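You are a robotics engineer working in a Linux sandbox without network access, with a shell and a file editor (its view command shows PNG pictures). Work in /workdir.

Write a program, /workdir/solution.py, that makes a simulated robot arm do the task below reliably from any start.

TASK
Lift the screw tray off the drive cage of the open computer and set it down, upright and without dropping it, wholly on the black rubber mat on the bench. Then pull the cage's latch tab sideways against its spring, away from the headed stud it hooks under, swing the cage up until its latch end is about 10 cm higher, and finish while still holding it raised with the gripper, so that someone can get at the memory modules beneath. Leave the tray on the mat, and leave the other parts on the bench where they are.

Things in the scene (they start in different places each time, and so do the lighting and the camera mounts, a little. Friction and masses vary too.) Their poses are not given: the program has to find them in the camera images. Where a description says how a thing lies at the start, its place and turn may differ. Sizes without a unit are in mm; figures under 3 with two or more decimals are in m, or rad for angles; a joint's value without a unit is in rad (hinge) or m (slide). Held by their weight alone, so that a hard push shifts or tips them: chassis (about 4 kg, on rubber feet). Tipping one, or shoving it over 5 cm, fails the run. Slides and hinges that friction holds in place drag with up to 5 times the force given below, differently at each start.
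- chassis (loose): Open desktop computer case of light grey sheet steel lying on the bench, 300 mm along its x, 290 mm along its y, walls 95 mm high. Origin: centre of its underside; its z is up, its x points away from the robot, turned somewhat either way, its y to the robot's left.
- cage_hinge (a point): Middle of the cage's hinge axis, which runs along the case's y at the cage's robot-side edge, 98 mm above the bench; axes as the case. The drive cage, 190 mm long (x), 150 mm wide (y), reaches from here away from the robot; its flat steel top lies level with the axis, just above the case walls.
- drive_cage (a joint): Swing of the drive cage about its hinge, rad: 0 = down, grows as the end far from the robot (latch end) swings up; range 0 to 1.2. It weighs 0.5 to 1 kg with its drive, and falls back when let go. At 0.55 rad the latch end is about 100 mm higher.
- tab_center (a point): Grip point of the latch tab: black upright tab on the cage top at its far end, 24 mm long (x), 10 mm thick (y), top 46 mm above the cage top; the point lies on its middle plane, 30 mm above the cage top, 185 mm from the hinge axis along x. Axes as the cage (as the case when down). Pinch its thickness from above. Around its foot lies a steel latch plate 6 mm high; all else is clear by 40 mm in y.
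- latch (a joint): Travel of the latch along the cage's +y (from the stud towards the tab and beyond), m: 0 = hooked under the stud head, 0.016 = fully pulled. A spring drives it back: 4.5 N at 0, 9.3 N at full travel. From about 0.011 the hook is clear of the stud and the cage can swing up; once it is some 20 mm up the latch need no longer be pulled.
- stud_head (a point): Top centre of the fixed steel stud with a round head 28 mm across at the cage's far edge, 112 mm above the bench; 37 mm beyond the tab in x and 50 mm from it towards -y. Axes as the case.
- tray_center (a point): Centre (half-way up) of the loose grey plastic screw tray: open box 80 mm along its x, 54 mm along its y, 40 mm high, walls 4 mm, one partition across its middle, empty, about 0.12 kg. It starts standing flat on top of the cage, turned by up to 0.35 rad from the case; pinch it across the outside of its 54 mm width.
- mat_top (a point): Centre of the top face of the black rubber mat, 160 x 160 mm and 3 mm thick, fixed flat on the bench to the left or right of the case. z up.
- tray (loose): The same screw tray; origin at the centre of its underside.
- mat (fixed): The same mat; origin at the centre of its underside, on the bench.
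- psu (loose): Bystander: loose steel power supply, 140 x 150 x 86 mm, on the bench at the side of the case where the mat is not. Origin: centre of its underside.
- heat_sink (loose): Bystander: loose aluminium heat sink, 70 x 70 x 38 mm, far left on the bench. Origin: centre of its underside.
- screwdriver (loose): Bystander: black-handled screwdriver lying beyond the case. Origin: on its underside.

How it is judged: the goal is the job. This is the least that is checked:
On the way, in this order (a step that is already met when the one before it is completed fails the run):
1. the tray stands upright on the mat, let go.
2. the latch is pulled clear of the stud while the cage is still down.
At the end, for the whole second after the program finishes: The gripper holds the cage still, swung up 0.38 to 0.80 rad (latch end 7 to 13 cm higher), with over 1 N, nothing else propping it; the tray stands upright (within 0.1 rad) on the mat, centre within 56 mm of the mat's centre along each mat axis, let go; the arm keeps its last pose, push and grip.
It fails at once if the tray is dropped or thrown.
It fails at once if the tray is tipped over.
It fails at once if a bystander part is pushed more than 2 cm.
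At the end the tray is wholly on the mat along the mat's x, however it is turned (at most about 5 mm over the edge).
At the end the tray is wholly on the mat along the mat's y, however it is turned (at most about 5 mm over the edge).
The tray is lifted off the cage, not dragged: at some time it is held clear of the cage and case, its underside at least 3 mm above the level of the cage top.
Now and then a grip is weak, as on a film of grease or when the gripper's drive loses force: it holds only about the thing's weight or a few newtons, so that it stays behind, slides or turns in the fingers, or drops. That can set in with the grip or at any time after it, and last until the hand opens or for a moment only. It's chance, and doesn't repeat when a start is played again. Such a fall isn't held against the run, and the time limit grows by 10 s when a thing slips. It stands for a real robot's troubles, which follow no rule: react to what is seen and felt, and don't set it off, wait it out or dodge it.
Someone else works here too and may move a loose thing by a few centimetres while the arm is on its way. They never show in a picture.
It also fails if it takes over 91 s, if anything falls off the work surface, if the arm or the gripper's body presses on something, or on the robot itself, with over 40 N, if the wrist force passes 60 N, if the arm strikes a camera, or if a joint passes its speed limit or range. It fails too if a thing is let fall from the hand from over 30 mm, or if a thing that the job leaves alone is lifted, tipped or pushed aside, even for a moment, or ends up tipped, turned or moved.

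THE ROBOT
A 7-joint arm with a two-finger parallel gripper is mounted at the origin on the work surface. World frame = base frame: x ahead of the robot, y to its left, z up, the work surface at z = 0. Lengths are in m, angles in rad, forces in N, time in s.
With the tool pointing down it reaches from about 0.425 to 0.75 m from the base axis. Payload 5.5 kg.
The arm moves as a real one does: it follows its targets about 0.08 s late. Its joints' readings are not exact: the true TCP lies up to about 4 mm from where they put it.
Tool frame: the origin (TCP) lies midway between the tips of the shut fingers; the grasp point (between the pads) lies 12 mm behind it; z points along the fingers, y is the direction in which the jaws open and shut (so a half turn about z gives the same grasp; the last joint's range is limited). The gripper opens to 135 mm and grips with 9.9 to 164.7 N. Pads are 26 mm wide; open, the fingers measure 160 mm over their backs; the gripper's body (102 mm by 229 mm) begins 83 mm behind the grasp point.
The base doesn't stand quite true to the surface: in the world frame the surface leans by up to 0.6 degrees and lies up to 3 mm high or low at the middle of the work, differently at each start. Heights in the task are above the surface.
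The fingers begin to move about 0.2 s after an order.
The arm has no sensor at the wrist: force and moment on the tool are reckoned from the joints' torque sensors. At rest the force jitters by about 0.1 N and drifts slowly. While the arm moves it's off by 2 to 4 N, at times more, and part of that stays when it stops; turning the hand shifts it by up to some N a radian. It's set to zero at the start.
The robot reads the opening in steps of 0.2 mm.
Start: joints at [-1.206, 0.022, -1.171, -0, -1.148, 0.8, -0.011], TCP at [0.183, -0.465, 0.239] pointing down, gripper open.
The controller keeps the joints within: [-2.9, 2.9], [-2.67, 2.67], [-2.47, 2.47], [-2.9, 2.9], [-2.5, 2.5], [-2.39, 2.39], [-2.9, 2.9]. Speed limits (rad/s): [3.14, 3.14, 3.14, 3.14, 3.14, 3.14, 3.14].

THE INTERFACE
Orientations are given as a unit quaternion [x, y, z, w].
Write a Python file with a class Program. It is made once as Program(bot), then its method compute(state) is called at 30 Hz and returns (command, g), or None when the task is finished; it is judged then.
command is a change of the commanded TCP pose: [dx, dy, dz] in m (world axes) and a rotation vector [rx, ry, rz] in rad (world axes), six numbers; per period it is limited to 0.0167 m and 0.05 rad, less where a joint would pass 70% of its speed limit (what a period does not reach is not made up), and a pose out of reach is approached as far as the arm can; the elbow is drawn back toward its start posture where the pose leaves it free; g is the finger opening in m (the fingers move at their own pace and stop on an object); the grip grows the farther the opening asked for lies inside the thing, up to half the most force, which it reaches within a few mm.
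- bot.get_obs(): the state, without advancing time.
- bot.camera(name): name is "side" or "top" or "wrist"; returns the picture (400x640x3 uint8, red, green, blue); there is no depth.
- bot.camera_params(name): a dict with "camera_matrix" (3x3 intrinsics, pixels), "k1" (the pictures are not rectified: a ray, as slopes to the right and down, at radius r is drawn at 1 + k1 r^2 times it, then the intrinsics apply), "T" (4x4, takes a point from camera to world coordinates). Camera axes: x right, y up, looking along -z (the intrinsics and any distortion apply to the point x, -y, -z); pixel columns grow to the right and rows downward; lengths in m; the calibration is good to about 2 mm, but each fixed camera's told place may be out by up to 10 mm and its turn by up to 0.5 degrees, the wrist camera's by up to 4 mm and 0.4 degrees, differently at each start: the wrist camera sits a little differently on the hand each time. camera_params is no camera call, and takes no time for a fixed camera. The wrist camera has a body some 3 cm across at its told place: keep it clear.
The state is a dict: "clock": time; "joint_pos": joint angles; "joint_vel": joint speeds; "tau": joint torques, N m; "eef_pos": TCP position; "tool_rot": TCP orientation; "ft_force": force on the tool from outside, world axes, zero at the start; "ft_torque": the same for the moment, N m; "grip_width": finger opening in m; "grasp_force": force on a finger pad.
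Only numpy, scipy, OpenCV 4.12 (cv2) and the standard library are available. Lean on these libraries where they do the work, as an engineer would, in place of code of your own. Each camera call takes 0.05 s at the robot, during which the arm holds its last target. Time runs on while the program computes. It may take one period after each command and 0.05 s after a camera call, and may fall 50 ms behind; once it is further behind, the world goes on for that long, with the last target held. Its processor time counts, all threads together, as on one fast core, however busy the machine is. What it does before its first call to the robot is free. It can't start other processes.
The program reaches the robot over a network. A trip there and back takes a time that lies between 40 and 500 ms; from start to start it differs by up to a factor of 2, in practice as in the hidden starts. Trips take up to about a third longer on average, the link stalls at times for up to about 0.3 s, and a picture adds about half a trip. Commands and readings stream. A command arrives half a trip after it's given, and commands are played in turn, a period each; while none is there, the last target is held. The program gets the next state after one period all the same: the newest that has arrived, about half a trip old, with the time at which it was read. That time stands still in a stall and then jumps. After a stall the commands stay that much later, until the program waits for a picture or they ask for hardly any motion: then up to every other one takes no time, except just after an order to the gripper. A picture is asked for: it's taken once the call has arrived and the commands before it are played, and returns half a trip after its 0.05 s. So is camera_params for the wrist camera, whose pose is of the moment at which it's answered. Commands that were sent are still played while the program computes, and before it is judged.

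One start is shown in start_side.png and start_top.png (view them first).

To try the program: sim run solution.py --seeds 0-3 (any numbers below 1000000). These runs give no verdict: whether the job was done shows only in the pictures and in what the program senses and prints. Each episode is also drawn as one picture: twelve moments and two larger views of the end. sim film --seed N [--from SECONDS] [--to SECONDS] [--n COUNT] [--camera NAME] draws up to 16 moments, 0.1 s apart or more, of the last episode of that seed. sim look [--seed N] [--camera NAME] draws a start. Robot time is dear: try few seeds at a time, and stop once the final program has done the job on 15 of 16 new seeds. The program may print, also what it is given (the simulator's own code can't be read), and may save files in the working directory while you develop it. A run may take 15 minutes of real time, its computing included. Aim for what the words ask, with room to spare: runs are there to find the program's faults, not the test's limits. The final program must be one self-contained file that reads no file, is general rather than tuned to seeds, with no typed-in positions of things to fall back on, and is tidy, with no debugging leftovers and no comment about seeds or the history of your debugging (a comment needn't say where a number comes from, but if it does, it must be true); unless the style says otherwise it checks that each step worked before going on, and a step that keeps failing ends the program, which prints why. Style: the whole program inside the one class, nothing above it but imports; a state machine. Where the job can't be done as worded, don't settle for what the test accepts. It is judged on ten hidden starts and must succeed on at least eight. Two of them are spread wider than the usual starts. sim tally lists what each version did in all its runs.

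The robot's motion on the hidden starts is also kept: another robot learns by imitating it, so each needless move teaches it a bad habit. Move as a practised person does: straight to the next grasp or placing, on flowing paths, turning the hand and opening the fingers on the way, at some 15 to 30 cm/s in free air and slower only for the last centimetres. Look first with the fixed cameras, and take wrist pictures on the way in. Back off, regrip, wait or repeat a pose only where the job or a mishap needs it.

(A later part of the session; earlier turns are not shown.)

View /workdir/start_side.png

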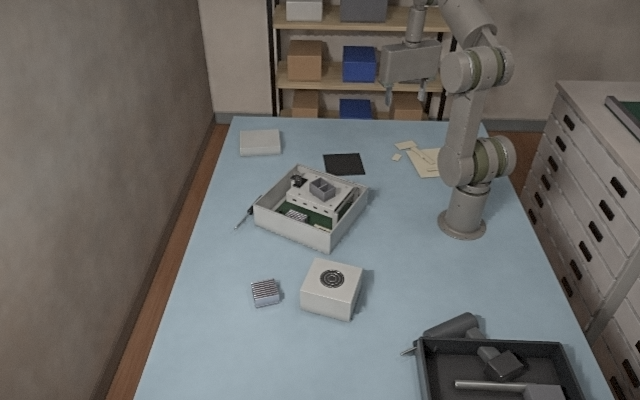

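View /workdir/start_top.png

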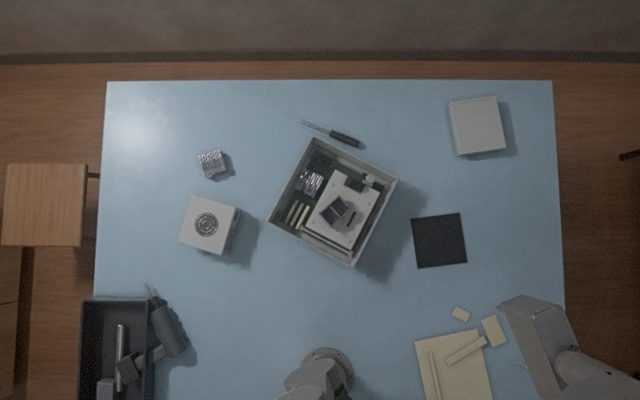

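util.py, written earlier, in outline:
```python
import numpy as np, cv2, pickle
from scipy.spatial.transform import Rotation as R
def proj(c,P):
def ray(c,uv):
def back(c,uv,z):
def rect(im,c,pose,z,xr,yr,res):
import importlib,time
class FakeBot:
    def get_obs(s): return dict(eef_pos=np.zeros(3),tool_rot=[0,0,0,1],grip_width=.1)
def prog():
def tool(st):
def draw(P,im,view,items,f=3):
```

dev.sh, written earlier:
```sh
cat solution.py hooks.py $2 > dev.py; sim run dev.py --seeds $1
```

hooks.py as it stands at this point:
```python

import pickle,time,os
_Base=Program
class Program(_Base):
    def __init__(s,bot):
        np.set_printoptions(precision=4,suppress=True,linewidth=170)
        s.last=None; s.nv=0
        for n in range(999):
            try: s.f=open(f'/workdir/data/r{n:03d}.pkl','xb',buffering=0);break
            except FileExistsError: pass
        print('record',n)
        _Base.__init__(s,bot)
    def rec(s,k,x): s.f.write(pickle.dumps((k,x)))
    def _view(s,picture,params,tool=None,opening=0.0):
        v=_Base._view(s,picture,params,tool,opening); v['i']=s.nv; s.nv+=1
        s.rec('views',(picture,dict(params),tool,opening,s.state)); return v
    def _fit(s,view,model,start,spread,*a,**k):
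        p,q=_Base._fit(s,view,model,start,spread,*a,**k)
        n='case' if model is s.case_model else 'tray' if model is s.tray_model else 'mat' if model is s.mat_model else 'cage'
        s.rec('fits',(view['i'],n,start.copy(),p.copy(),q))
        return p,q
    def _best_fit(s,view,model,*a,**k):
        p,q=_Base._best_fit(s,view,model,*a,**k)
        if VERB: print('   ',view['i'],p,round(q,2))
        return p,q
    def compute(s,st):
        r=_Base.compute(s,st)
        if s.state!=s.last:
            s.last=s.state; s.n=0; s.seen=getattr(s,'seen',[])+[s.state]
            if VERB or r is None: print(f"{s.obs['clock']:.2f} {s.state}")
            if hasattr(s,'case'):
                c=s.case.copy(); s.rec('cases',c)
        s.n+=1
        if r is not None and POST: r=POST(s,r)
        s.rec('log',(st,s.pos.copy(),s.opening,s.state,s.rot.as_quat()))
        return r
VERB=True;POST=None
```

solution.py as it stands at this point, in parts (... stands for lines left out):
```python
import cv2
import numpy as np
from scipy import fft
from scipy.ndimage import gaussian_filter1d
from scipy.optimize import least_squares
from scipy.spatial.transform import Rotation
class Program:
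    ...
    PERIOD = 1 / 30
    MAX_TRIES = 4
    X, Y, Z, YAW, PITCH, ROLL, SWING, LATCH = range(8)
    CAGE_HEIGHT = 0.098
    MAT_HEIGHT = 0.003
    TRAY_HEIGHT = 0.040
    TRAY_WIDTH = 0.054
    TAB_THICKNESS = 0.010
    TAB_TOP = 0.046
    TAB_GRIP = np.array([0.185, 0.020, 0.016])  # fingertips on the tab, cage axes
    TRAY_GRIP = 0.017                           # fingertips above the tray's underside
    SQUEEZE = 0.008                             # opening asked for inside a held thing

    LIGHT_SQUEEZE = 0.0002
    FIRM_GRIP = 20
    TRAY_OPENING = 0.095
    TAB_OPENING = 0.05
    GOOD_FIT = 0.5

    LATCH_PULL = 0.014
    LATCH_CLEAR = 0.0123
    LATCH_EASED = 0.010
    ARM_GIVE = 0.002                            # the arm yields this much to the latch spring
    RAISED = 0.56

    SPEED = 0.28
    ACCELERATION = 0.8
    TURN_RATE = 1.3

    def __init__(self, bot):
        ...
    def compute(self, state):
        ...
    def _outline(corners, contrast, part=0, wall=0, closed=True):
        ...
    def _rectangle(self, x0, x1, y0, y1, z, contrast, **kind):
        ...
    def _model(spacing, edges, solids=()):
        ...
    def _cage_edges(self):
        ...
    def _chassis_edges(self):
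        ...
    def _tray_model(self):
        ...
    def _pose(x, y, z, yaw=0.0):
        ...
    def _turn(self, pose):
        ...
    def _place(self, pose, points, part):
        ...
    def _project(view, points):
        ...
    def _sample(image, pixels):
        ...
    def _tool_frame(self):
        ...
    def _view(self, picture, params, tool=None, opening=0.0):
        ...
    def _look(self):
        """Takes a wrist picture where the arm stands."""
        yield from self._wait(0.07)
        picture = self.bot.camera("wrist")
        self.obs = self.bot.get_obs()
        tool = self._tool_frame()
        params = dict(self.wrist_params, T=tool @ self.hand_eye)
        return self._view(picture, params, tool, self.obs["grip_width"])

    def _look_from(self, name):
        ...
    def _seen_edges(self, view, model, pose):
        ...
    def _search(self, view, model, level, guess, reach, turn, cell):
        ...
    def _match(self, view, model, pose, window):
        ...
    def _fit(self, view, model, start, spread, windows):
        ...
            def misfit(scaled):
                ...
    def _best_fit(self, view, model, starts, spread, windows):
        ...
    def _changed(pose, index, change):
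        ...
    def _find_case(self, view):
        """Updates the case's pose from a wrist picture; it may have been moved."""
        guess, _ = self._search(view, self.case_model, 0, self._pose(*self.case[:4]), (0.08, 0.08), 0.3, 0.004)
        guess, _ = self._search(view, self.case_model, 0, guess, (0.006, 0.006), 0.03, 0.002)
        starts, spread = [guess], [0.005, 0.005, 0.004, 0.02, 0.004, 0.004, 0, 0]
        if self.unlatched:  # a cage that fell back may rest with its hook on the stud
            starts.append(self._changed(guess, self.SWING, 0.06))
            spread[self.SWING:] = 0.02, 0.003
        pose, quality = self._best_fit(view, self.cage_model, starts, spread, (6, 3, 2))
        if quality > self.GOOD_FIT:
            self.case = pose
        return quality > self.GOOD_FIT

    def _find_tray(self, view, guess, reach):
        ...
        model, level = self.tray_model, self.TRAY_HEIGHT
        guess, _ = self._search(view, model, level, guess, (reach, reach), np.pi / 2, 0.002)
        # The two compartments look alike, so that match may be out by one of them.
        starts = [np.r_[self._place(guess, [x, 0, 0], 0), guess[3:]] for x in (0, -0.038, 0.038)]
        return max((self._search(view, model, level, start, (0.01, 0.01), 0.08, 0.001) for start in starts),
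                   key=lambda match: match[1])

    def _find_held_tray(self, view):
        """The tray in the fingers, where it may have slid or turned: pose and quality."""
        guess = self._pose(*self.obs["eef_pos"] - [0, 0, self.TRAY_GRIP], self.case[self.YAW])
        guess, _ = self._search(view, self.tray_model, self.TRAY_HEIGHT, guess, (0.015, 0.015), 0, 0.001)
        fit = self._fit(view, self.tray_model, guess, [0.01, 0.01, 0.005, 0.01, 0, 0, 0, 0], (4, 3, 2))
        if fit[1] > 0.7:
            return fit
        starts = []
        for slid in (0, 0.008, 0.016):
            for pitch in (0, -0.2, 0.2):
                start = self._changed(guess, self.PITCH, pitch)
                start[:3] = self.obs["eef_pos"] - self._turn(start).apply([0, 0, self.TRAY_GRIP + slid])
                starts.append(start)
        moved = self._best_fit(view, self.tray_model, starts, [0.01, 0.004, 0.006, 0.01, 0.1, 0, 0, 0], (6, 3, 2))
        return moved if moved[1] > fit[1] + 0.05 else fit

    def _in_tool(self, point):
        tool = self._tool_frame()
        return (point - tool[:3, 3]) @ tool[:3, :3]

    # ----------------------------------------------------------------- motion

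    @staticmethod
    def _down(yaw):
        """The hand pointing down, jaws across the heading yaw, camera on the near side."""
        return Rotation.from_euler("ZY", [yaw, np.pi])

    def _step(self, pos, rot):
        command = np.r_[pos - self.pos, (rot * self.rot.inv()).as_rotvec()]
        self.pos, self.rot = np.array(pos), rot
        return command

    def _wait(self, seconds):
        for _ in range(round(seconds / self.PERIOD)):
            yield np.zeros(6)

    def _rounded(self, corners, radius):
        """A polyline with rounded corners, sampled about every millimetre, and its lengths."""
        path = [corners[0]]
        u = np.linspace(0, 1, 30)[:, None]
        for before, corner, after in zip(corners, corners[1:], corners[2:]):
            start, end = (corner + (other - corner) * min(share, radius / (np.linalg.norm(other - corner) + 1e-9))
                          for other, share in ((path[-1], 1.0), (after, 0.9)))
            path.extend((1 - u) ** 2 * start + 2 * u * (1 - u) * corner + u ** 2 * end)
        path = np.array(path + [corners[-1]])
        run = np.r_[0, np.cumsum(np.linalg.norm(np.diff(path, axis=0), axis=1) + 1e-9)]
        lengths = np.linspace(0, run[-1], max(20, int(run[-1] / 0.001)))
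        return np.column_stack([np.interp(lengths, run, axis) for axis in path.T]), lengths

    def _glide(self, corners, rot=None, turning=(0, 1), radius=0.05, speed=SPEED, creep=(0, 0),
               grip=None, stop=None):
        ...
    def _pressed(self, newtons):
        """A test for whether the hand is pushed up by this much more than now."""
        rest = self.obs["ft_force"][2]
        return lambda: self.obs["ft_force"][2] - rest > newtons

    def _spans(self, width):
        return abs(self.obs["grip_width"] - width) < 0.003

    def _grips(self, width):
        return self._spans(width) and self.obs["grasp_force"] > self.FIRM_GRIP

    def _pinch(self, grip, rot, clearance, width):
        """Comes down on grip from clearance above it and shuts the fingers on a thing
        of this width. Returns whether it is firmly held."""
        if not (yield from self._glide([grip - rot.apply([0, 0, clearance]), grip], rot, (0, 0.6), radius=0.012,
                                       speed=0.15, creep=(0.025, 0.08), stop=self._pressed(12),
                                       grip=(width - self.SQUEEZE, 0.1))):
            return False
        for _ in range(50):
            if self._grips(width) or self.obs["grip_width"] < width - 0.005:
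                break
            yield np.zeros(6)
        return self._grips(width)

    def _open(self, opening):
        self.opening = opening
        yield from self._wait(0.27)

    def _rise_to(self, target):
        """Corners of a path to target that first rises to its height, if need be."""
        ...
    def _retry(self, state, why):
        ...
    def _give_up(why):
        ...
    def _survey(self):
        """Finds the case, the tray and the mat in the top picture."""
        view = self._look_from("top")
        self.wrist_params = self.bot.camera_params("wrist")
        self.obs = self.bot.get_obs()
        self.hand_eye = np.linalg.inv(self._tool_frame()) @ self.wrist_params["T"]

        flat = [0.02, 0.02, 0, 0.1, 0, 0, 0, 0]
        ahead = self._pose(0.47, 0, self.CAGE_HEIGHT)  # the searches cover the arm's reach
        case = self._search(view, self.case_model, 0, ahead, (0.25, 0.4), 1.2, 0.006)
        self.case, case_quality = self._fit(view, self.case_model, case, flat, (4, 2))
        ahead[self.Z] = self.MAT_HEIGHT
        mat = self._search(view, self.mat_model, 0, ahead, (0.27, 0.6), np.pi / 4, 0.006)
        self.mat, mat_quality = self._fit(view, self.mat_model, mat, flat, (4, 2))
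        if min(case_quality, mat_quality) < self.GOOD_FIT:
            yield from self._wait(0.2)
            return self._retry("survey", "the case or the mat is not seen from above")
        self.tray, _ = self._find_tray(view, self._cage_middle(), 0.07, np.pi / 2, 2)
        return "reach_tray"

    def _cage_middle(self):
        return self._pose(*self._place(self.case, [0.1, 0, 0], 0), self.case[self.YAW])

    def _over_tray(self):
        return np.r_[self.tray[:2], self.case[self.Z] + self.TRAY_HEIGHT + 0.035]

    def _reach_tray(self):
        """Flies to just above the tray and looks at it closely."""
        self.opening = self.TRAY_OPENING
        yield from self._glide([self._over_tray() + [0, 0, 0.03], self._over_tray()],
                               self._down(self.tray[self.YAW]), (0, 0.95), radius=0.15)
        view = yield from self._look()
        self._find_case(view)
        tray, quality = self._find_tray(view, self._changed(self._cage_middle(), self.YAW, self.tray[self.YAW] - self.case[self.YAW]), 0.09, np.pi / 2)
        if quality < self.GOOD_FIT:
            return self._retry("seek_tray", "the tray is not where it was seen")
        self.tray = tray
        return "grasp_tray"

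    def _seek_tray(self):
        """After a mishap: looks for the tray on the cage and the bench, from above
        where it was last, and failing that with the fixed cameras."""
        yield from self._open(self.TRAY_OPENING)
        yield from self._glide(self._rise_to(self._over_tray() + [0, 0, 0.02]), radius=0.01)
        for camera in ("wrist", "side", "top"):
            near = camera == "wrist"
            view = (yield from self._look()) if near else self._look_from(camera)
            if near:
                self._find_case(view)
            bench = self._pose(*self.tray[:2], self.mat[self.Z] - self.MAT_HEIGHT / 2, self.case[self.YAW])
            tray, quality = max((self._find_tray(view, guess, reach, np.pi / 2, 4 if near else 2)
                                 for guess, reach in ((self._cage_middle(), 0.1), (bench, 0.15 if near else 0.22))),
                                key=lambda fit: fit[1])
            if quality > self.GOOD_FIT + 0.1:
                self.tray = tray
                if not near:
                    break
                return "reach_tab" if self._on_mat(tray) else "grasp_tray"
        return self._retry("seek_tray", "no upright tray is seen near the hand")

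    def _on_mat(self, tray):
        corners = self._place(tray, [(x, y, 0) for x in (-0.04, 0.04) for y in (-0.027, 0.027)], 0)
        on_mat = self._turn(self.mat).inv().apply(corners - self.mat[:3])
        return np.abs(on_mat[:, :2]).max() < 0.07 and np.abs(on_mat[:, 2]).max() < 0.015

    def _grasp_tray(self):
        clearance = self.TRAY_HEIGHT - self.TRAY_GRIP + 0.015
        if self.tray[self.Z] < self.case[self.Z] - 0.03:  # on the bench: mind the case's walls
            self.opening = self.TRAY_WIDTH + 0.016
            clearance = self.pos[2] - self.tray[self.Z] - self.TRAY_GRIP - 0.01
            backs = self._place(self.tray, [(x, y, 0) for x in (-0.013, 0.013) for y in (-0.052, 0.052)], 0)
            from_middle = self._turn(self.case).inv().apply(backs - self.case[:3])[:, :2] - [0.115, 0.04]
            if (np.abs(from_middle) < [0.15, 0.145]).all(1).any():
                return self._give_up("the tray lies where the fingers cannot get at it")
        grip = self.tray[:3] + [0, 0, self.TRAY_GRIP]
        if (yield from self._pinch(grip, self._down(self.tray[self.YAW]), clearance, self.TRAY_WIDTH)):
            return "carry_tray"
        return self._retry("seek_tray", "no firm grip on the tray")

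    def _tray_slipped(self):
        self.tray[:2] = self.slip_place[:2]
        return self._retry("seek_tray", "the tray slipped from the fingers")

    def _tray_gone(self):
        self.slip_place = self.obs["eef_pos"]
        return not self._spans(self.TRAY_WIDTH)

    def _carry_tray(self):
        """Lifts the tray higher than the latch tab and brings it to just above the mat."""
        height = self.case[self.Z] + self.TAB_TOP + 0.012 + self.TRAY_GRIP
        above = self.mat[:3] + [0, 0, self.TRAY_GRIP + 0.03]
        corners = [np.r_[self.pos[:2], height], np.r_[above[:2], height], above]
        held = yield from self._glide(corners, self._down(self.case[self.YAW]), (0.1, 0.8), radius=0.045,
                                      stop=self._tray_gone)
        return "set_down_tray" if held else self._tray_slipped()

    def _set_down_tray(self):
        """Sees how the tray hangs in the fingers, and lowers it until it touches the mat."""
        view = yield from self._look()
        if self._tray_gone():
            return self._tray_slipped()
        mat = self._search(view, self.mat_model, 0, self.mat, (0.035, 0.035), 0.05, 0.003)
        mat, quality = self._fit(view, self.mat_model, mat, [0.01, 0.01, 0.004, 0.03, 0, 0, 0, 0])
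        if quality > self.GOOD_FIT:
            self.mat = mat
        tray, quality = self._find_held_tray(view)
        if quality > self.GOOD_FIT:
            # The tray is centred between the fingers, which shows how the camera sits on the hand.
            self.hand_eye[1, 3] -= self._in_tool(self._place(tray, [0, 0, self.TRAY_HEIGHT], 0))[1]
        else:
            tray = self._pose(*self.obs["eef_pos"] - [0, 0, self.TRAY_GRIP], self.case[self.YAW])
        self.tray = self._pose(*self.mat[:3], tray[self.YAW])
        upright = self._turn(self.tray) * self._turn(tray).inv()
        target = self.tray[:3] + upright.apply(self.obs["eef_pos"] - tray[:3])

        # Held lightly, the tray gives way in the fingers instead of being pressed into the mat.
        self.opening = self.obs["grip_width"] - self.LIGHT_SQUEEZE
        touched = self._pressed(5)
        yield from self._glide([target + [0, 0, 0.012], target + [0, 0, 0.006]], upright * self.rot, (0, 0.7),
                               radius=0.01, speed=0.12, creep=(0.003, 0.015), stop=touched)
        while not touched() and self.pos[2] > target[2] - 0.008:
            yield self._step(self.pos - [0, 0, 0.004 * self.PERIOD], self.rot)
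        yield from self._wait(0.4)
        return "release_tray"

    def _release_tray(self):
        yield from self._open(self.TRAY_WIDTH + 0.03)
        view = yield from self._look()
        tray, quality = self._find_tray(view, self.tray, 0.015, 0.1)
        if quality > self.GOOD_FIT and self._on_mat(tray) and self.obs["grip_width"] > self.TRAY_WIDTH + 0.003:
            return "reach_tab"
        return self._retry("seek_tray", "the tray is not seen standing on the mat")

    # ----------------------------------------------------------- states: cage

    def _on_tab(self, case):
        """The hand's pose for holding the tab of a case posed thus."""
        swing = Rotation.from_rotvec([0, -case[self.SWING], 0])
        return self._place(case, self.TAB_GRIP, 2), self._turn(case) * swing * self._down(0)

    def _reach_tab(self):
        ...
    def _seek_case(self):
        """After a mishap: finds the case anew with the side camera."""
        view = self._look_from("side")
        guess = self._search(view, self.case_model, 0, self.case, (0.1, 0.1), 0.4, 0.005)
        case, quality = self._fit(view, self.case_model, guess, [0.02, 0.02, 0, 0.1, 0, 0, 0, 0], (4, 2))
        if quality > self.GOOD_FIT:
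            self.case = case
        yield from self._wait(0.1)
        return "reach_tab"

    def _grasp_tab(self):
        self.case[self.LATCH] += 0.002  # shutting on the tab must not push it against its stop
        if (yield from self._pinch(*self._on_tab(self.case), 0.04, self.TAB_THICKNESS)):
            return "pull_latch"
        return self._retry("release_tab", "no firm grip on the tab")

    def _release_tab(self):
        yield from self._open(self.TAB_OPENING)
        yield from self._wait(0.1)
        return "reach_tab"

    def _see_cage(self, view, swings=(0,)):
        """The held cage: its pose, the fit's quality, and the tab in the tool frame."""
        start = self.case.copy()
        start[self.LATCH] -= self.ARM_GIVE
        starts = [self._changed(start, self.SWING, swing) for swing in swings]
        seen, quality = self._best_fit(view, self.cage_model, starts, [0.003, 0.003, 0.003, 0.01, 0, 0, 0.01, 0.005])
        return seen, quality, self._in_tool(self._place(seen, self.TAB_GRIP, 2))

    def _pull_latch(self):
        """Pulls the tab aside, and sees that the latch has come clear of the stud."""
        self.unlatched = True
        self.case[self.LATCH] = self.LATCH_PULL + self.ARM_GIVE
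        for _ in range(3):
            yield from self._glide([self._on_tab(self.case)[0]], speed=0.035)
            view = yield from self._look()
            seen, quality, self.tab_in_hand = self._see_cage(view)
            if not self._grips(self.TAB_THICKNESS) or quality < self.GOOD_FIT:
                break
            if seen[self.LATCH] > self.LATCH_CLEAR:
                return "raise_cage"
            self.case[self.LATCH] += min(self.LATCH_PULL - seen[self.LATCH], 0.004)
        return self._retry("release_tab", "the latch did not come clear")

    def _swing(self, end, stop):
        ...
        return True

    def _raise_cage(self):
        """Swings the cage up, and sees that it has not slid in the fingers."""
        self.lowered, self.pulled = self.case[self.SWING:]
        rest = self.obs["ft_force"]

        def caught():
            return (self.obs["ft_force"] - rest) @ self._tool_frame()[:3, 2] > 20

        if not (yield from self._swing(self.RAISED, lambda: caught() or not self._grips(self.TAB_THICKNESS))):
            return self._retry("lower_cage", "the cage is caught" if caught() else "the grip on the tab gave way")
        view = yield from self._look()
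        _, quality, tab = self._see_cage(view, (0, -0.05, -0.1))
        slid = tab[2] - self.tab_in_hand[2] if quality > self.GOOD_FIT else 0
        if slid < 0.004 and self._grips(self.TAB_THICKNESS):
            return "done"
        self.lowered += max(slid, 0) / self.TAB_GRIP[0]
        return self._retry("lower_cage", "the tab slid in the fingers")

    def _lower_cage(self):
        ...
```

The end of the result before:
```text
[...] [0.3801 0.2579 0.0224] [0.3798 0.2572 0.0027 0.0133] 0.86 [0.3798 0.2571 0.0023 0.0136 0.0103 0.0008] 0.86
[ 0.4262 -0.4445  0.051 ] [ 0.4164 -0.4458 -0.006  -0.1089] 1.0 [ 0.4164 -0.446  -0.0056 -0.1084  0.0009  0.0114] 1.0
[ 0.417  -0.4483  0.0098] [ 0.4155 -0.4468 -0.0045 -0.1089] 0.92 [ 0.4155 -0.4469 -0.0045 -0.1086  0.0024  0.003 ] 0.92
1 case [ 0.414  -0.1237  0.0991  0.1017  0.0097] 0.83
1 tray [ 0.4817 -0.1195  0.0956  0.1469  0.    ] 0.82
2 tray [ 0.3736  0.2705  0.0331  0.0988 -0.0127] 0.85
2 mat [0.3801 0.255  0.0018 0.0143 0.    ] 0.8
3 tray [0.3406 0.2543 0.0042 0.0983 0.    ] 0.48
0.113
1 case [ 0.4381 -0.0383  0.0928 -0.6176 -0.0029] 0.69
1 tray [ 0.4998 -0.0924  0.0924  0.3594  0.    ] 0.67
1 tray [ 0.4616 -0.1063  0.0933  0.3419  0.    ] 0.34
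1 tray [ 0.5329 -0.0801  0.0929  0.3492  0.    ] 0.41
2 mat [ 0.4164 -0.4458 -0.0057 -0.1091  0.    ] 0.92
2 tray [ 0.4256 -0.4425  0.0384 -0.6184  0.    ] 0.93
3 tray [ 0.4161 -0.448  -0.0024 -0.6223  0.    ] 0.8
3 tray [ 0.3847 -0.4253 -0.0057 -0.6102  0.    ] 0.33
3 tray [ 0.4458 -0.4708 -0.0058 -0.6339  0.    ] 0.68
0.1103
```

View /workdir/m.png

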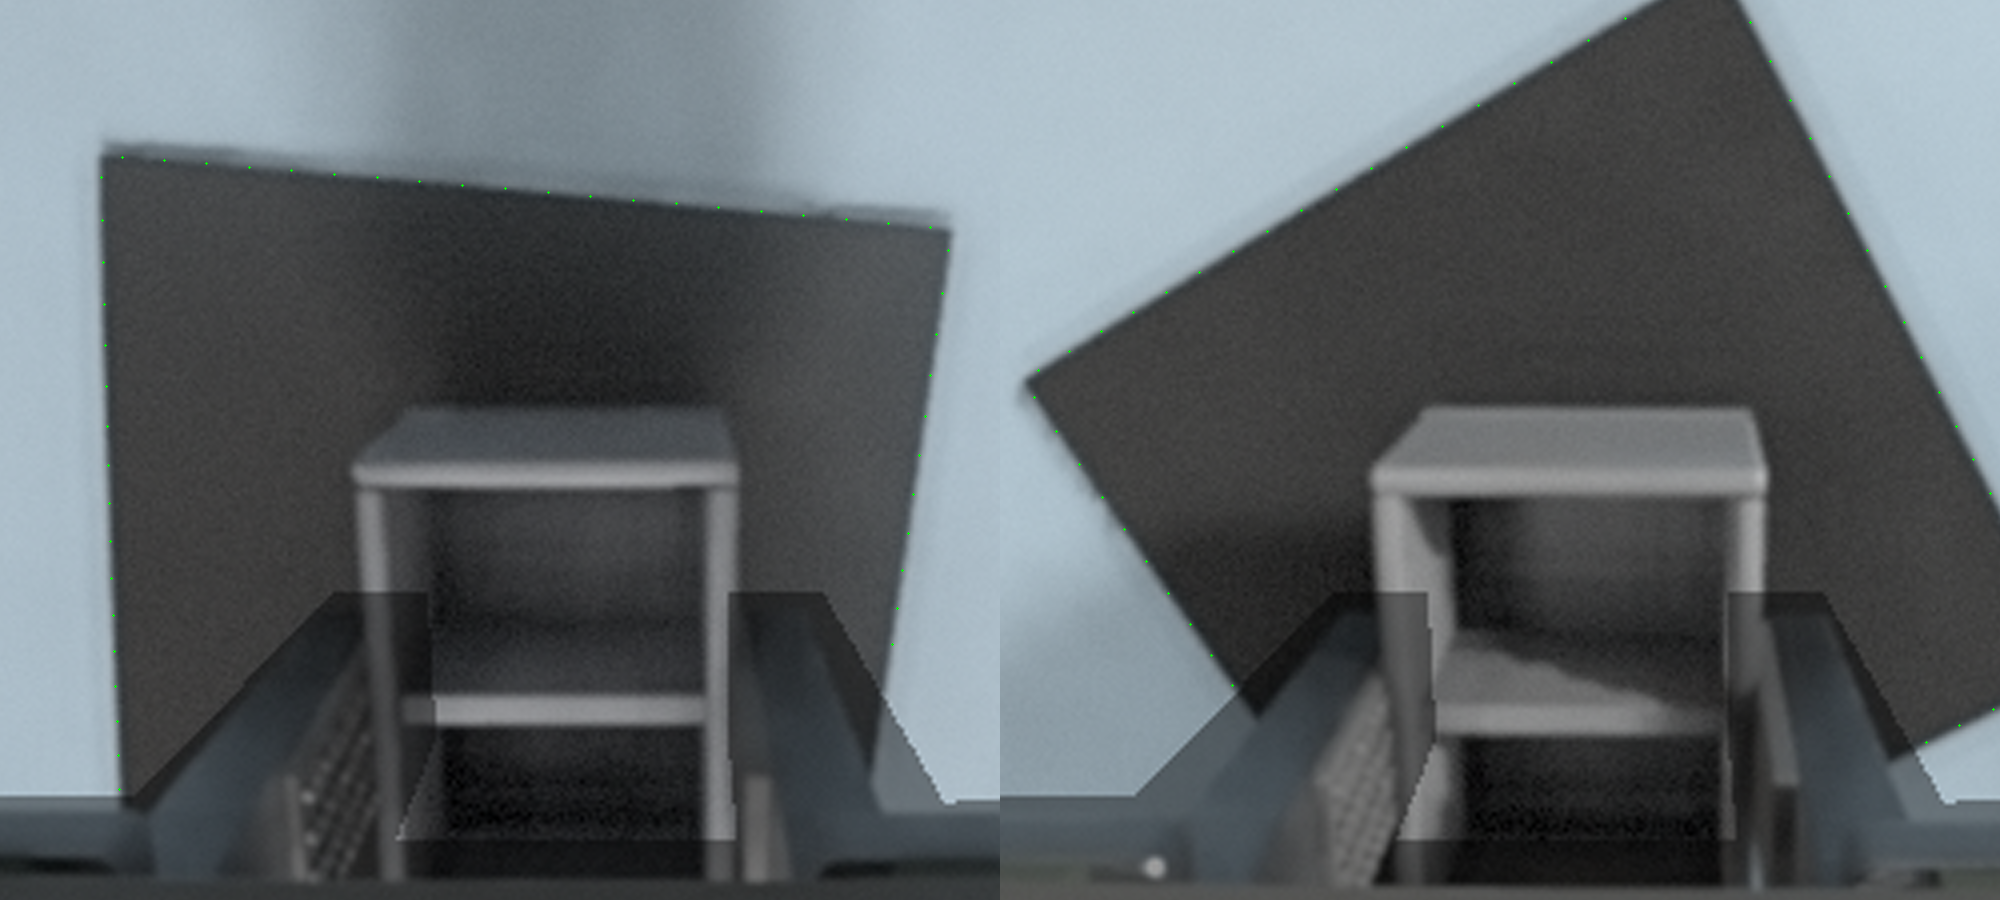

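```bash
cd /workdir; python3 - <<'E'
s=open('solution.py').read()
def rep(a,b,n=1):
    global s
    assert a in s,a
    s=s.replace(a,b,n)
rep('''        yield from self._wait(0.07)
        picture = self.bot.camera("wrist")
        self.obs = self.bot.get_obs()
        tool = self._tool_frame()
''','''        yield from self._wait(0.1)
        picture = self.bot.camera("wrist")
        self.obs = self.bot.get_obs()
        yield from self._until(self._still, 0.6)
        if np.linalg.norm(self.obs["eef_pos"] - self.pos) > 0.008:  # the last pose was out of reach
            self.pos, self.rot = np.array(self.obs["eef_pos"]), Rotation.from_quat(self.obs["tool_rot"])
        tool = self._tool_frame()
''')
rep('''    def _rounded(''','''    def _until(self, test, seconds):
        """Holds the pose until test() is true, for so long at most. Returns test()."""
        for _ in range(round(seconds / self.PERIOD)):
            if test():
                break
            yield np.zeros(6)
        return test()

    def _still(self):
        return np.abs(self.obs["joint_vel"]).max() < 0.04

    def _rounded(''')
a=s.index("    def _pinch");b=s.index("    def _open(")
s=s[:a]+'''    def _straddle(self, grip, rot, clearance, opening):
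        """Comes down on grip from clearance above it and shuts the fingers to opening.
        Returns False if something was in the way."""
        return self._glide([grip - rot.apply([0, 0, clearance]), grip], rot, (0, 0.6), radius=0.012, speed=0.15,
                           creep=(0.025, 0.08), grip=(opening, 0.1), stop=self._pressed(12))

'''+s[b:]
a=s.index("        flat = [0.02, 0.02");b=s.index("    def _set_down_tray")
s=s[:a]+'''        ahead = self._pose(0.47, 0, self.CAGE_HEIGHT)  # the searches cover the arm's reach
        self.case, case_score = self._search(view, self.case_model, 0, ahead, (0.25, 0.4), 1.2, 0.006)
        ahead[self.Z] = self.MAT_HEIGHT
        self.mat, mat_score = self._search(view, self.mat_model, 0, ahead, (0.27, 0.6), np.pi / 4, 0.006)
        if case_score < 0.35 or mat_score < 0.45:
            yield from self._wait(0.2)
            return self._retry("survey", "the case or the mat is not seen from above")
        self.case, _ = self._fit(view, self.case_model, self.case, self.FLAT, (4, 2))
        self.mat, _ = self._fit(view, self.mat_model, self.mat, self.FLAT, (4, 2))

        # Of the two like grasps of the tray, take the one that turns the hand least in all.
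        middle = self._cage_middle()
        middle[self.YAW] = (self._heading() + self.case[self.YAW]) / 2
        self.tray, _ = self._find_tray(view, middle, 0.07)
        return "reach_tray"

    def _cage_middle(self):
        return self._pose(*self._place(self.case, [0.1, 0, 0], 0), self._heading())

    def _over_tray(self):
        return np.r_[self.tray[:2], self.case[self.Z] + self.TRAY_HEIGHT + 0.035]

    def _reach_tray(self):
        """Flies to just above the tray and looks at it closely."""
        self.opening = self.TRAY_OPENING
        yield from self._glide([self._over_tray() + [0, 0, 0.03], self._over_tray()],
                               self._down(self.tray[self.YAW]), (0, 0.95), radius=0.15)
        view = yield from self._look()
        self._find_case(view)
        tray, score = self._find_tray(view, self._cage_middle(), 0.08)
        if score < self.TRAY_SEEN:
            return self._retry("seek_tray", "the tray is not where it was seen")
        self.tray = tray
        return "grasp_tray"

    def _seek_tray(self):
        """After a mishap: looks for the tray on the cage and the bench, from above
        where it was last, and failing that with the fixed cameras."""
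        yield from self._open(self.TRAY_OPENING)
        yield from self._glide(self._rise_to(self._over_tray() + [0, 0, 0.015]), self._down(self._heading()),
                               radius=0.01)
        view = yield from self._look()
        self._find_case(view)
        tray, score = self._find_lost_tray(view)
        if score > self.TRAY_SEEN:
            self.tray = tray
            return "reach_tab" if self._on_mat(tray) else "grasp_tray"
        self.tray, _ = max((self._find_lost_tray(self._look_from(name)) for name in ("side", "top")),
                           key=lambda match: match[1])
        return self._retry("seek_tray", "no upright tray is seen near the hand")

    def _find_lost_tray(self, view):
        bench = self._pose(*self.tray[:2], self.mat[self.Z] - self.MAT_HEIGHT / 2, self._heading())
        return max(self._find_tray(view, self._cage_middle(), 0.1), self._find_tray(view, bench, 0.16),
                   key=lambda match: match[1])

    def _on_mat(self, tray):
        corners = self._place(tray, [(x, y, 0) for x in (-0.04, 0.04) for y in (-0.027, 0.027)], 0)
        on_mat = self._turn(self.mat).inv().apply(corners - self.mat[:3])
        return np.abs(on_mat[:, :2]).max() < 0.07 and np.abs(on_mat[:, 2]).max() < 0.015

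    def _finger_room(self, shift, opening):
        """How far fingers straddling the tray, shift along it, stay from what stands as high:
        the latch tab if the tray is on the cage, else the case."""
        if self.tray[self.Z] > self.case[self.Z] - 0.03:
            middle, half, thickness = self.TAB_GRIP[:2], (0.012, 0.005), 0.015
        else:
            middle, half, thickness = (0.115, 0.04), (0.15, 0.145), 0.02
        outline = [(shift + x, side * (opening / 2 + y), 0) for side in (-1, 1)
                   for x in np.linspace(-0.013, 0.013, 5) for y in (0, thickness / 2, thickness)]
        in_case = self._turn(self.case).inv().apply(self._place(self.tray, outline, 0) - self.case[:3])
        return np.linalg.norm(np.maximum(np.abs(in_case[:, :2] - middle) - half, 0), axis=1).min()

    def _grasp_tray(self):
        """Pinches the tray; where room is short, with less opening or off its middle."""
        grasps = [(shift, opening) for shift in (0, -0.012, 0.012, -0.022, 0.022)
                  for opening in (self.TRAY_OPENING, 0.08, 0.07)] + [(-0.022, 0.064), (0.022, 0.064)]
        shift, self.opening = max(grasps, key=lambda grasp: min(self._finger_room(*grasp), 0.007))
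        if self._finger_room(shift, self.opening) < 0.002:
            return self._give_up("the tray lies where the fingers cannot get at it")
        if self.opening < self.TRAY_OPENING:
            yield from self._wait(0.15)
        grip = self._place(self.tray, [shift, 0, self.TRAY_GRIP], 0)
        clearance = self.case[self.Z] + self.TAB_TOP + 0.01 - grip[2]
        if (yield from self._straddle(grip, self._down(self.tray[self.YAW]), clearance,
                                      self.TRAY_WIDTH - self.SQUEEZE)):
            yield from self._until(lambda: self._grips(self.TRAY_WIDTH)
                                   or self.obs["grip_width"] < self.TRAY_WIDTH - 0.005, 1.6)
        if not self._grips(self.TRAY_WIDTH):
            return self._retry("seek_tray", "no firm grip on the tray")
        self.picked_at = self.pos
        self.tray_in_hand = np.array([shift, 0, self.obs["eef_pos"][2] - self.tray[self.Z]])
        return "carry_tray"

    def _tray_gone(self):
        """Whether the tray has left the fingers; until then, keeps track of where it is."""
        if self._spans(self.TRAY_WIDTH):
            self.tray[:2] = self.obs["eef_pos"][:2]
        return not self._spans(self.TRAY_WIDTH)

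    def _carry_tray(self):
        """Lifts the tray higher than the latch tab and brings it to just above the mat."""
        def failing():
            just_lifted = np.linalg.norm((self.pos - self.picked_at)[:2]) < 0.02
            return self._tray_gone() or (just_lifted and not self._grips(self.TRAY_WIDTH))

        rot = self._down(self.case[self.YAW])
        height = self.case[self.Z] + self.TAB_TOP + 0.014 + self.TRAY_GRIP
        above = self.mat[:3] + [0, 0, 0.028] - rot.apply(self.tray_in_hand)
        corners = [np.r_[self.pos[:2], height], np.r_[above[:2], height], above]
        if (yield from self._glide(corners, rot, (0.12, 0.8), radius=0.042, stop=failing)):
            return "set_down_tray"
        return self._retry("put_back_tray", "the grip on the tray gave way")

    def _put_back_tray(self):
        """After a mishap: lowers the tray to where it stood, if it is still in the fingers."""
        yield from self._until(lambda: np.linalg.norm(self.obs["eef_pos"] - self.pos) < 0.004, 1.0)
        if not self._tray_gone():
            self._ease_grip()
            yield from self._wait(0.2)
            yield from self._glide([np.r_[self.picked_at[:2], self.pos[2]], self.picked_at], radius=0.01,
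                                   speed=0.06, stop=self._pressed(8))
        return "seek_tray"

    def _ease_grip(self):
        """Held lightly, the tray gives way in the fingers instead of being pressed down hard."""
        self.opening = min(self.obs["grip_width"], self.TRAY_WIDTH - 0.0003)

'''+s[b:]
a=s.index("    def _set_down_tray");b=s.index("    # ----------------------------------------------------------- states: cage")
s=s[:a]+'''    def _set_down_tray(self):
        """Sees how the tray hangs in the fingers, and lowers it until it touches the mat."""
        view = yield from self._look()
        if self._tray_gone():
            return self._retry("seek_tray", "the grip on the tray gave way")
        mat, _ = self._search(view, self.mat_model, 0, self.mat, (0.035, 0.035), 0.05, 0.003)
        mat, quality = self._fit(view, self.mat_model, mat, [0.01, 0.01, 0.006, 0.03, 0, 0, 0, 0], (7, 3, 2))
        if quality > self.GOOD_FIT:
            self.mat = mat
        tray = self._pose(*self.obs["eef_pos"] + self.rot.apply(self.tray_in_hand), self._heading())
        seen, quality = self._find_held_tray(view, tray)
        if quality > self.GOOD_FIT:
            tray = seen
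            # The tray is centred between the fingers, which shows how the camera sits on the hand.
            self.hand_eye[1, 3] -= self._in_tool(self._place(tray, [0, 0, self.TRAY_HEIGHT], 0))[1]
        self.tray = self._pose(*self.mat[:3], tray[self.YAW])
        upright = self._turn(self.tray) * self._turn(tray).inv()
        target = self.tray[:3] + upright.apply(self.obs["eef_pos"] - tray[:3])

        self._ease_grip()
        touched = self._pressed(5)
        yield from self._glide([target + [0, 0, 0.014], target + [0, 0, 0.008]], upright * self.rot, (0, 0.7),
                               radius=0.01, speed=0.12, creep=(0.003, 0.015), stop=touched)
        while not touched() and self.pos[2] > target[2] - 0.004:
            yield self._step(self.pos - [0, 0, 0.005 * self.PERIOD], self.rot)
        return "release_tray"

    def _release_tray(self):
        yield from self._open(self.TRAY_WIDTH + 0.03)
        view = yield from self._look()
        tray, _ = self._search(view, self.tray_model, self.TRAY_HEIGHT, self.tray, (0.015, 0.015), 0.1, 0.001)
        tray, quality = self._fit(view, self.tray_model, tray, [0.003, 0.003, 0.004, 0.03, 0, 0, 0, 0], (4, 2))
        if quality > 0.4 and self._on_mat(tray) and not self._spans(self.TRAY_WIDTH):
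            return "reach_tab"
        return self._retry("seek_tray", "the tray is not seen standing on the mat")

'''+s[b:]
a=s.index("    def _find_held_tray");b=s.index("    def _in_tool")
s=s[:a]+'''    def _find_held_tray(self, view, expected):
        """The tray in the fingers, where it may have slid or turned: pose and quality."""
        guess, _ = self._search(view, self.tray_model, self.TRAY_HEIGHT, expected, (0.012, 0.012), 0, 0.001)
        fit = self._fit(view, self.tray_model, guess, [0.005, 0.005, 0.003, 0.01, 0, 0, 0, 0], (4, 3, 2))
        if fit[1] > 0.62:
            return fit
        pads = self.obs["eef_pos"] + [0, 0, 0.012]
        starts = []
        for slid in (0, 0.008, 0.016):
            for pitch in (0, -0.2, 0.2):
                start = self._changed(guess, self.PITCH, pitch)
                turn = self._turn(start) * self._turn(guess).inv()
                start[:3] = pads + turn.apply(guess[:3] - pads) - [0, 0, slid]
                starts.append(start)
        moved = self._best_fit(view, self.tray_model, starts, [0.01, 0.004, 0.006, 0.01, 0.1, 0, 0, 0], (6, 3, 2))
        return moved if moved[1] > fit[1] + 0.12 else fit

'''+s[b:]
rep('''    def _step(self''','''    def _heading(self):
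        across = self.rot.apply([0, 1, 0])
        return np.arctan2(-across[0], across[1])

    def _step(self''')
rep('''        guess = self._search(view, self.case_model, 0, self.case, (0.1, 0.1), 0.4, 0.005)
        case, quality = self._fit(view, self.case_model, guess, [0.02, 0.02, 0, 0.1, 0, 0, 0, 0], (4, 2))
''','''        guess, _ = self._search(view, self.case_model, 0, self.case, (0.1, 0.1), 0.4, 0.005)
        case, quality = self._fit(view, self.case_model, guess, self.FLAT, (4, 2))
''')
a=s.index("    def _grasp_tab");b=s.index("    def _release_tab")
s=s[:a]+'''    def _grasp_tab(self):
        """Shuts the fingers snugly on the tab: clamped, it would pass the arm's sag on to the case."""
        self.free_force = self.obs["ft_force"]
        self.case[self.LATCH] += 0.002  # shutting on the tab must not push it against its stop
        if not (yield from self._straddle(*self._on_tab(self.case), 0.04, self.TAB_THICKNESS + 0.0006)):
            return self._retry("release_tab", "something is in the way of the tab")
        yield from self._wait(0.3)
        return "pull_latch"

'''+s[b:]
rep('''[0.003, 0.003, 0.003, 0.01, 0, 0, 0.01, 0.005])''','''spread, (6, 3, 2))''')
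rep('''        seen, quality = self._best_fit(view, self.cage_model, starts, spread''','''        spread = [0.003, 0.003, 0.003, 0.01, 0, 0, 0.01, 0.005]
        seen, quality = self._best_fit(view, self.cage_model, starts, spread''')
rep('''"""Pulls the tab aside, and sees''','''"""Pulls the tab aside, clamps it, and sees''')
rep('''speed=0.035)
            view = yield from self._look()
''','''speed=0.035,
                                   grip=(self.TAB_THICKNESS - self.SQUEEZE, 0.1))
            view = yield from self._look()
            yield from self._until(lambda: self._grips(self.TAB_THICKNESS), 0.4)
''')
rep('''        rest = self.obs["ft_force"]

        def caught():
            return (self.obs["ft_force"] - rest) @ self._tool_frame()[:3, 2] > 20''','''
        def caught():
            return (self.obs["ft_force"] - self.free_force) @ self._tool_frame()[:3, 2] > 22''')
rep("    LIGHT_SQUEEZE = 0.0002\n","")
rep("    GOOD_FIT = 0.5\n","    GOOD_FIT = 0.5\n    TRAY_SEEN = 0.31\n    FLAT = (0.02, 0.02, 0, 0.1, 0, 0, 0, 0)\n")
rep("TRAY_OPENING = 0.095","TRAY_OPENING = 0.09")
rep("ARM_GIVE = 0.002 ","ARM_GIVE = 0.0015")
open('solution.py','w').write(s)
h=open('hooks.py').read()
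h=h.replace("    def compute(s,st):","""    def _find_tray(s,view,*a):
        p,q=_Base._find_tray(s,view,*a); s.rec('fits',(view['i'],'tray',p.copy(),p.copy(),q))
        if VERB: print('   ',view['i'],'tray',p[:4],round(q,2))
        return p,q
    def compute(s,st):""")
open('hooks.py','w').write(h)
E
cat > stat.py_ <<'E'
from util import *
import sys
for n in sys.argv[1:]:
    D=load(n);L=D['log'];S=[v[4] for v in D['views']]
    def fit(st,nm,k=0):
        r=[f for f in D['fits'] if S[f[0]]==st and f[1]==nm];return r[k] if r else (0,0,0,np.full(8,np.nan),np.nan)
    def last(st): return [l for l in L if l[3]==st]
    try:
        g=last('carry_tray');g=g[0][0]['eef_pos'][2];cz=fit('reach_tray','tray')[3][2]
        t=D['views'][S.index('set_down_tray')][2];h=fit('set_down_tray','tray');m=fit('set_down_tray','mat');r=fit('release_tray','tray')
        sd=last('set_down_tray');f0=[l for l in sd if l[2]>.05][0][0]['ft_force'][2];sd+=last('release_tray')
        c=[l[0]['eef_pos'][2] for l in sd if l[0]['ft_force'][2]-f0>5];c=c[0] if c else np.nan
        pk=lambda ls:max([np.linalg.norm(l[0]['ft_force']) for l in ls]+[0])
        print(f"{n}: kin off {(g-cz)*1e3:.1f} vis off {(t[2,3]-h[3][2])*1e3:.1f} q{h[4]:.2f} | contact-mat {(c-m[3][2])*1e3:.1f} err kin {(c-m[3][2]-g+cz)*1e3:.1f} vis {(c-m[3][2]-t[2,3]+h[3][2])*1e3:.1f} | rel {(r[3][2]-m[3][2])*1e3:.1f} q{r[4]:.2f} matq {m[4]:.2f} | latch {fit('pull_latch','cage')[3][7]*1e3:.1f} swing {fit('raise_cage','cage',-3)[3][6]:.3f} q{fit('raise_cage','cage',-3)[4]:.2f}| F set {pk(sd):.0f} pull {pk(last('pull_latch')):.0f} raise {pk(last('raise_cage')):.0f} light {min(l[0]['grasp_force'] for l in last('set_down_tray')):.0f}")
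    except Exception as e: print(n,repr(e))
E
mv stat.py_ st.py; sh dev.sh 2-6; python3 st.py 4 5 6 7 8
```

```text
seed 2: ran (21.06 s, 0.19 s of it while the program computed)
  peaks (forces smoothed over 0.04 s; joint_speed as a share of its limit): {'wrist_N': 29.41, 'joint_speed': 0.24}
  printed:
    record 7
        0 tray [ 0.5088 -0.0924  0.098   0.3365] 0.33
    0.69 reach_tray
        1 [ 0.4381 -0.0383  0.0963 -0.6182  0.0028  0.0024  0.      0.    ] 0.77
        1 tray [ 0.4986 -0.0923  0.096   0.3765] 0.44
    3.77 grasp_tray
    5.52 carry_tray
    7.84 set_down_tray
    10.66 release_tray
    11.67 reach_tab
        4 [ 0.439  -0.0412  0.0982 -0.6153  0.0016  0.0026  0.      0.    ] 1.0
    14.53 grasp_tab
    15.71 pull_latch
        5 [ 0.4387 -0.0422  0.0983 -0.6155  0.0016  0.0026 -0.0039  0.0144] 0.99
    17.06 raise_cage
        6 [ 0.4378 -0.0421  0.0976 -0.615   0.0016  0.0026  0.5525  0.0131] 0.9
    19.59 done
seed 3: ran (21.06 s, 0.23 s of it while the program computed)
  peaks (forces smoothed over 0.04 s; joint_speed as a share of its limit): {'wrist_N': 21.43, 'joint_speed': 0.27}
  printed:
    record 5
        0 tray [ 0.5162  0.0262  0.098  -0.2746] 0.37
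    0.60 reach_tray
        1 [ 0.43    0.0103  0.0983 -0.0945 -0.0002  0.0001  0.      0.    ] 0.83
        1 tray [ 0.5115  0.0309  0.0983 -0.2746] 0.45
    4.01 grasp_tray
    5.61 carry_tray
    8.20 set_down_tray
    10.91 release_tray
    11.82 reach_tab
        4 [ 0.4304  0.0091  0.0994 -0.094  -0.0017  0.002   0.      0.    ] 0.97
    14.87 grasp_tab
    16.02 pull_latch
        5 [ 0.4301  0.0091  0.099  -0.0937 -0.0017  0.002   0.0023  0.0131] 0.99
    17.16 raise_cage
        6 [ 0.4284  0.0085  0.096  -0.091  -0.0017  0.002   0.5507  0.0097] 0.88
    19.62 done
seed 4: ran (20.12 s, 0.3 s of it while the program computed)
  peaks (forces smoothed over 0.04 s; joint_speed as a share of its limit): {'wrist_N': 22.65, 'joint_speed': 0.31}
  printed:
    record 6
        0 tray [0.562  0.0576 0.098  0.5451] 0.35
    0.53 reach_tray
        1 [0.4653 0.0551 0.0979 0.0801 0.0021 0.001  0.     0.    ] 0.74
        1 tray [0.562  0.0551 0.0977 0.5451] 0.42
    3.97 grasp_tray
    5.55 carry_tray
    7.96 set_down_tray
    10.34 release_tray
    11.18 reach_tab
        4 [0.4657 0.0543 0.0998 0.0828 0.0026 0.0017 0.     0.    ] 0.98
    14.05 grasp_tab
    15.24 pull_latch
        5 [ 0.4656  0.0544  0.1006  0.0816  0.0026  0.0017 -0.0072  0.0147] 0.96
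    16.38 raise_cage
        6 [0.4667 0.0543 0.098  0.0845 0.0026 0.0017 0.5509 0.0079] 0.83
    18.66 done
seed 5: ran (18.95 s, 0.28 s of it while the program computed)
  peaks (forces smoothed over 0.04 s; joint_speed as a share of its limit): {'wrist_N': 15.23, 'joint_speed': 0.54}
  printed:
    record 4
        0 tray [ 0.5618 -0.1646  0.098  -1.9072] 0.32
    0.67 reach_tray
        1 [ 0.4656 -0.1082  0.095  -0.2898  0.0007  0.0032  0.      0.    ] 0.75
        1 tray [ 0.5614 -0.1628  0.0949 -1.9072] 0.52
    3.52 grasp_tray
    5.16 carry_tray
    7.42 set_down_tray
    9.56 release_tray
    10.42 reach_tab
        4 [ 0.46   -0.1099  0.0964 -0.2899  0.0024  0.0027  0.      0.    ] 0.96
    13.03 grasp_tab
    14.20 pull_latch
        5 [ 0.4598 -0.1103  0.0965 -0.29    0.0024  0.0027 -0.0052  0.0124] 0.97
    15.26 raise_cage
        6 [ 0.4601 -0.1105  0.093  -0.2943  0.0024  0.0027  0.5678  0.0101] 0.72
    17.48 done
seed 6: ran (19.69 s, 0.26 s of it while the program computed)
  peaks (forces smoothed over 0.04 s; joint_speed as a share of its limit): {'wrist_N': 21.03, 'joint_speed': 0.5}
  printed:
    record 8
        0 tray [ 0.5112 -0.0915  0.098  -1.0492] 0.35
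    0.46 reach_tray
        1 [ 0.4206 -0.0681  0.1043 -0.1929  0.0015 -0.0014  0.      0.    ] 0.85
        1 tray [ 0.5108 -0.0873  0.1041 -1.0092] 0.47
    3.52 grasp_tray
    4.97 carry_tray
    7.01 set_down_tray
    9.24 release_tray
    10.00 reach_tab
        4 [ 0.4198 -0.07    0.1054 -0.1925  0.0018  0.0008  0.      0.    ] 1.0
    12.72 grasp_tab
    13.90 pull_latch
        5 [ 0.4195 -0.0699  0.1059 -0.1926  0.0018  0.0008 -0.0045  0.0103] 0.99
        6 [ 0.4195 -0.0699  0.1058 -0.1924  0.0018  0.0008 -0.0031  0.0138] 0.99
    15.90 raise_cage
        7 [ 0.4173 -0.0697  0.1033 -0.1925  0.0018  0.0008  0.5397  0.0091] 0.98
    18.25 done
seed 2 drawn, picture: /workdir/pics/film_15_2.png
seed 3 drawn, picture: /workdir/pics/film_15_3.png
seed 4 drawn, picture: /workdir/pics/film_15_4.png
seed 5 drawn, picture: /workdir/pics/film_15_5.png
seed 6 drawn, picture: /workdir/pics/film_15_6.png
5 run
4: kin off 18.1 vis off 16.8 q0.80 | contact-mat 22.7 err kin 4.6 vis 5.9 | rel 4.4 q0.72 matq 0.98 | latch 12.4 swing 0.568 q0.72| F set 16 pull 12 raise 16 light 15
5: kin off 17.2 vis off 16.8 q0.80 | contact-mat 22.5 err kin 5.3 vis 5.7 | rel 3.7 q0.78 matq 1.00 | latch 13.1 swing 0.551 q0.88| F set 20 pull 9 raise 19 light 14
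6: kin off 17.5 vis off 15.8 q0.68 | contact-mat 20.2 err kin 2.7 vis 4.3 | rel 3.6 q0.74 matq 1.00 | latch 14.7 swing 0.551 q0.83| F set 16 pull 14 raise 28 light 15
7: kin off 17.8 vis off 16.8 q0.74 | contact-mat 21.6 err kin 3.8 vis 4.8 | rel 5.0 q0.72 matq 1.00 | latch 14.4 swing 0.552 q0.90| F set 22 pull 9 raise 19 light 17
8: kin off 17.4 vis off 16.0 q0.77 | contact-mat 21.4 err kin 4.0 vis 5.4 | rel 4.5 q0.79 matq 1.00 | latch 10.3 swing 0.540 q0.98| F set 22 pull 11 raise 20 light 19
```

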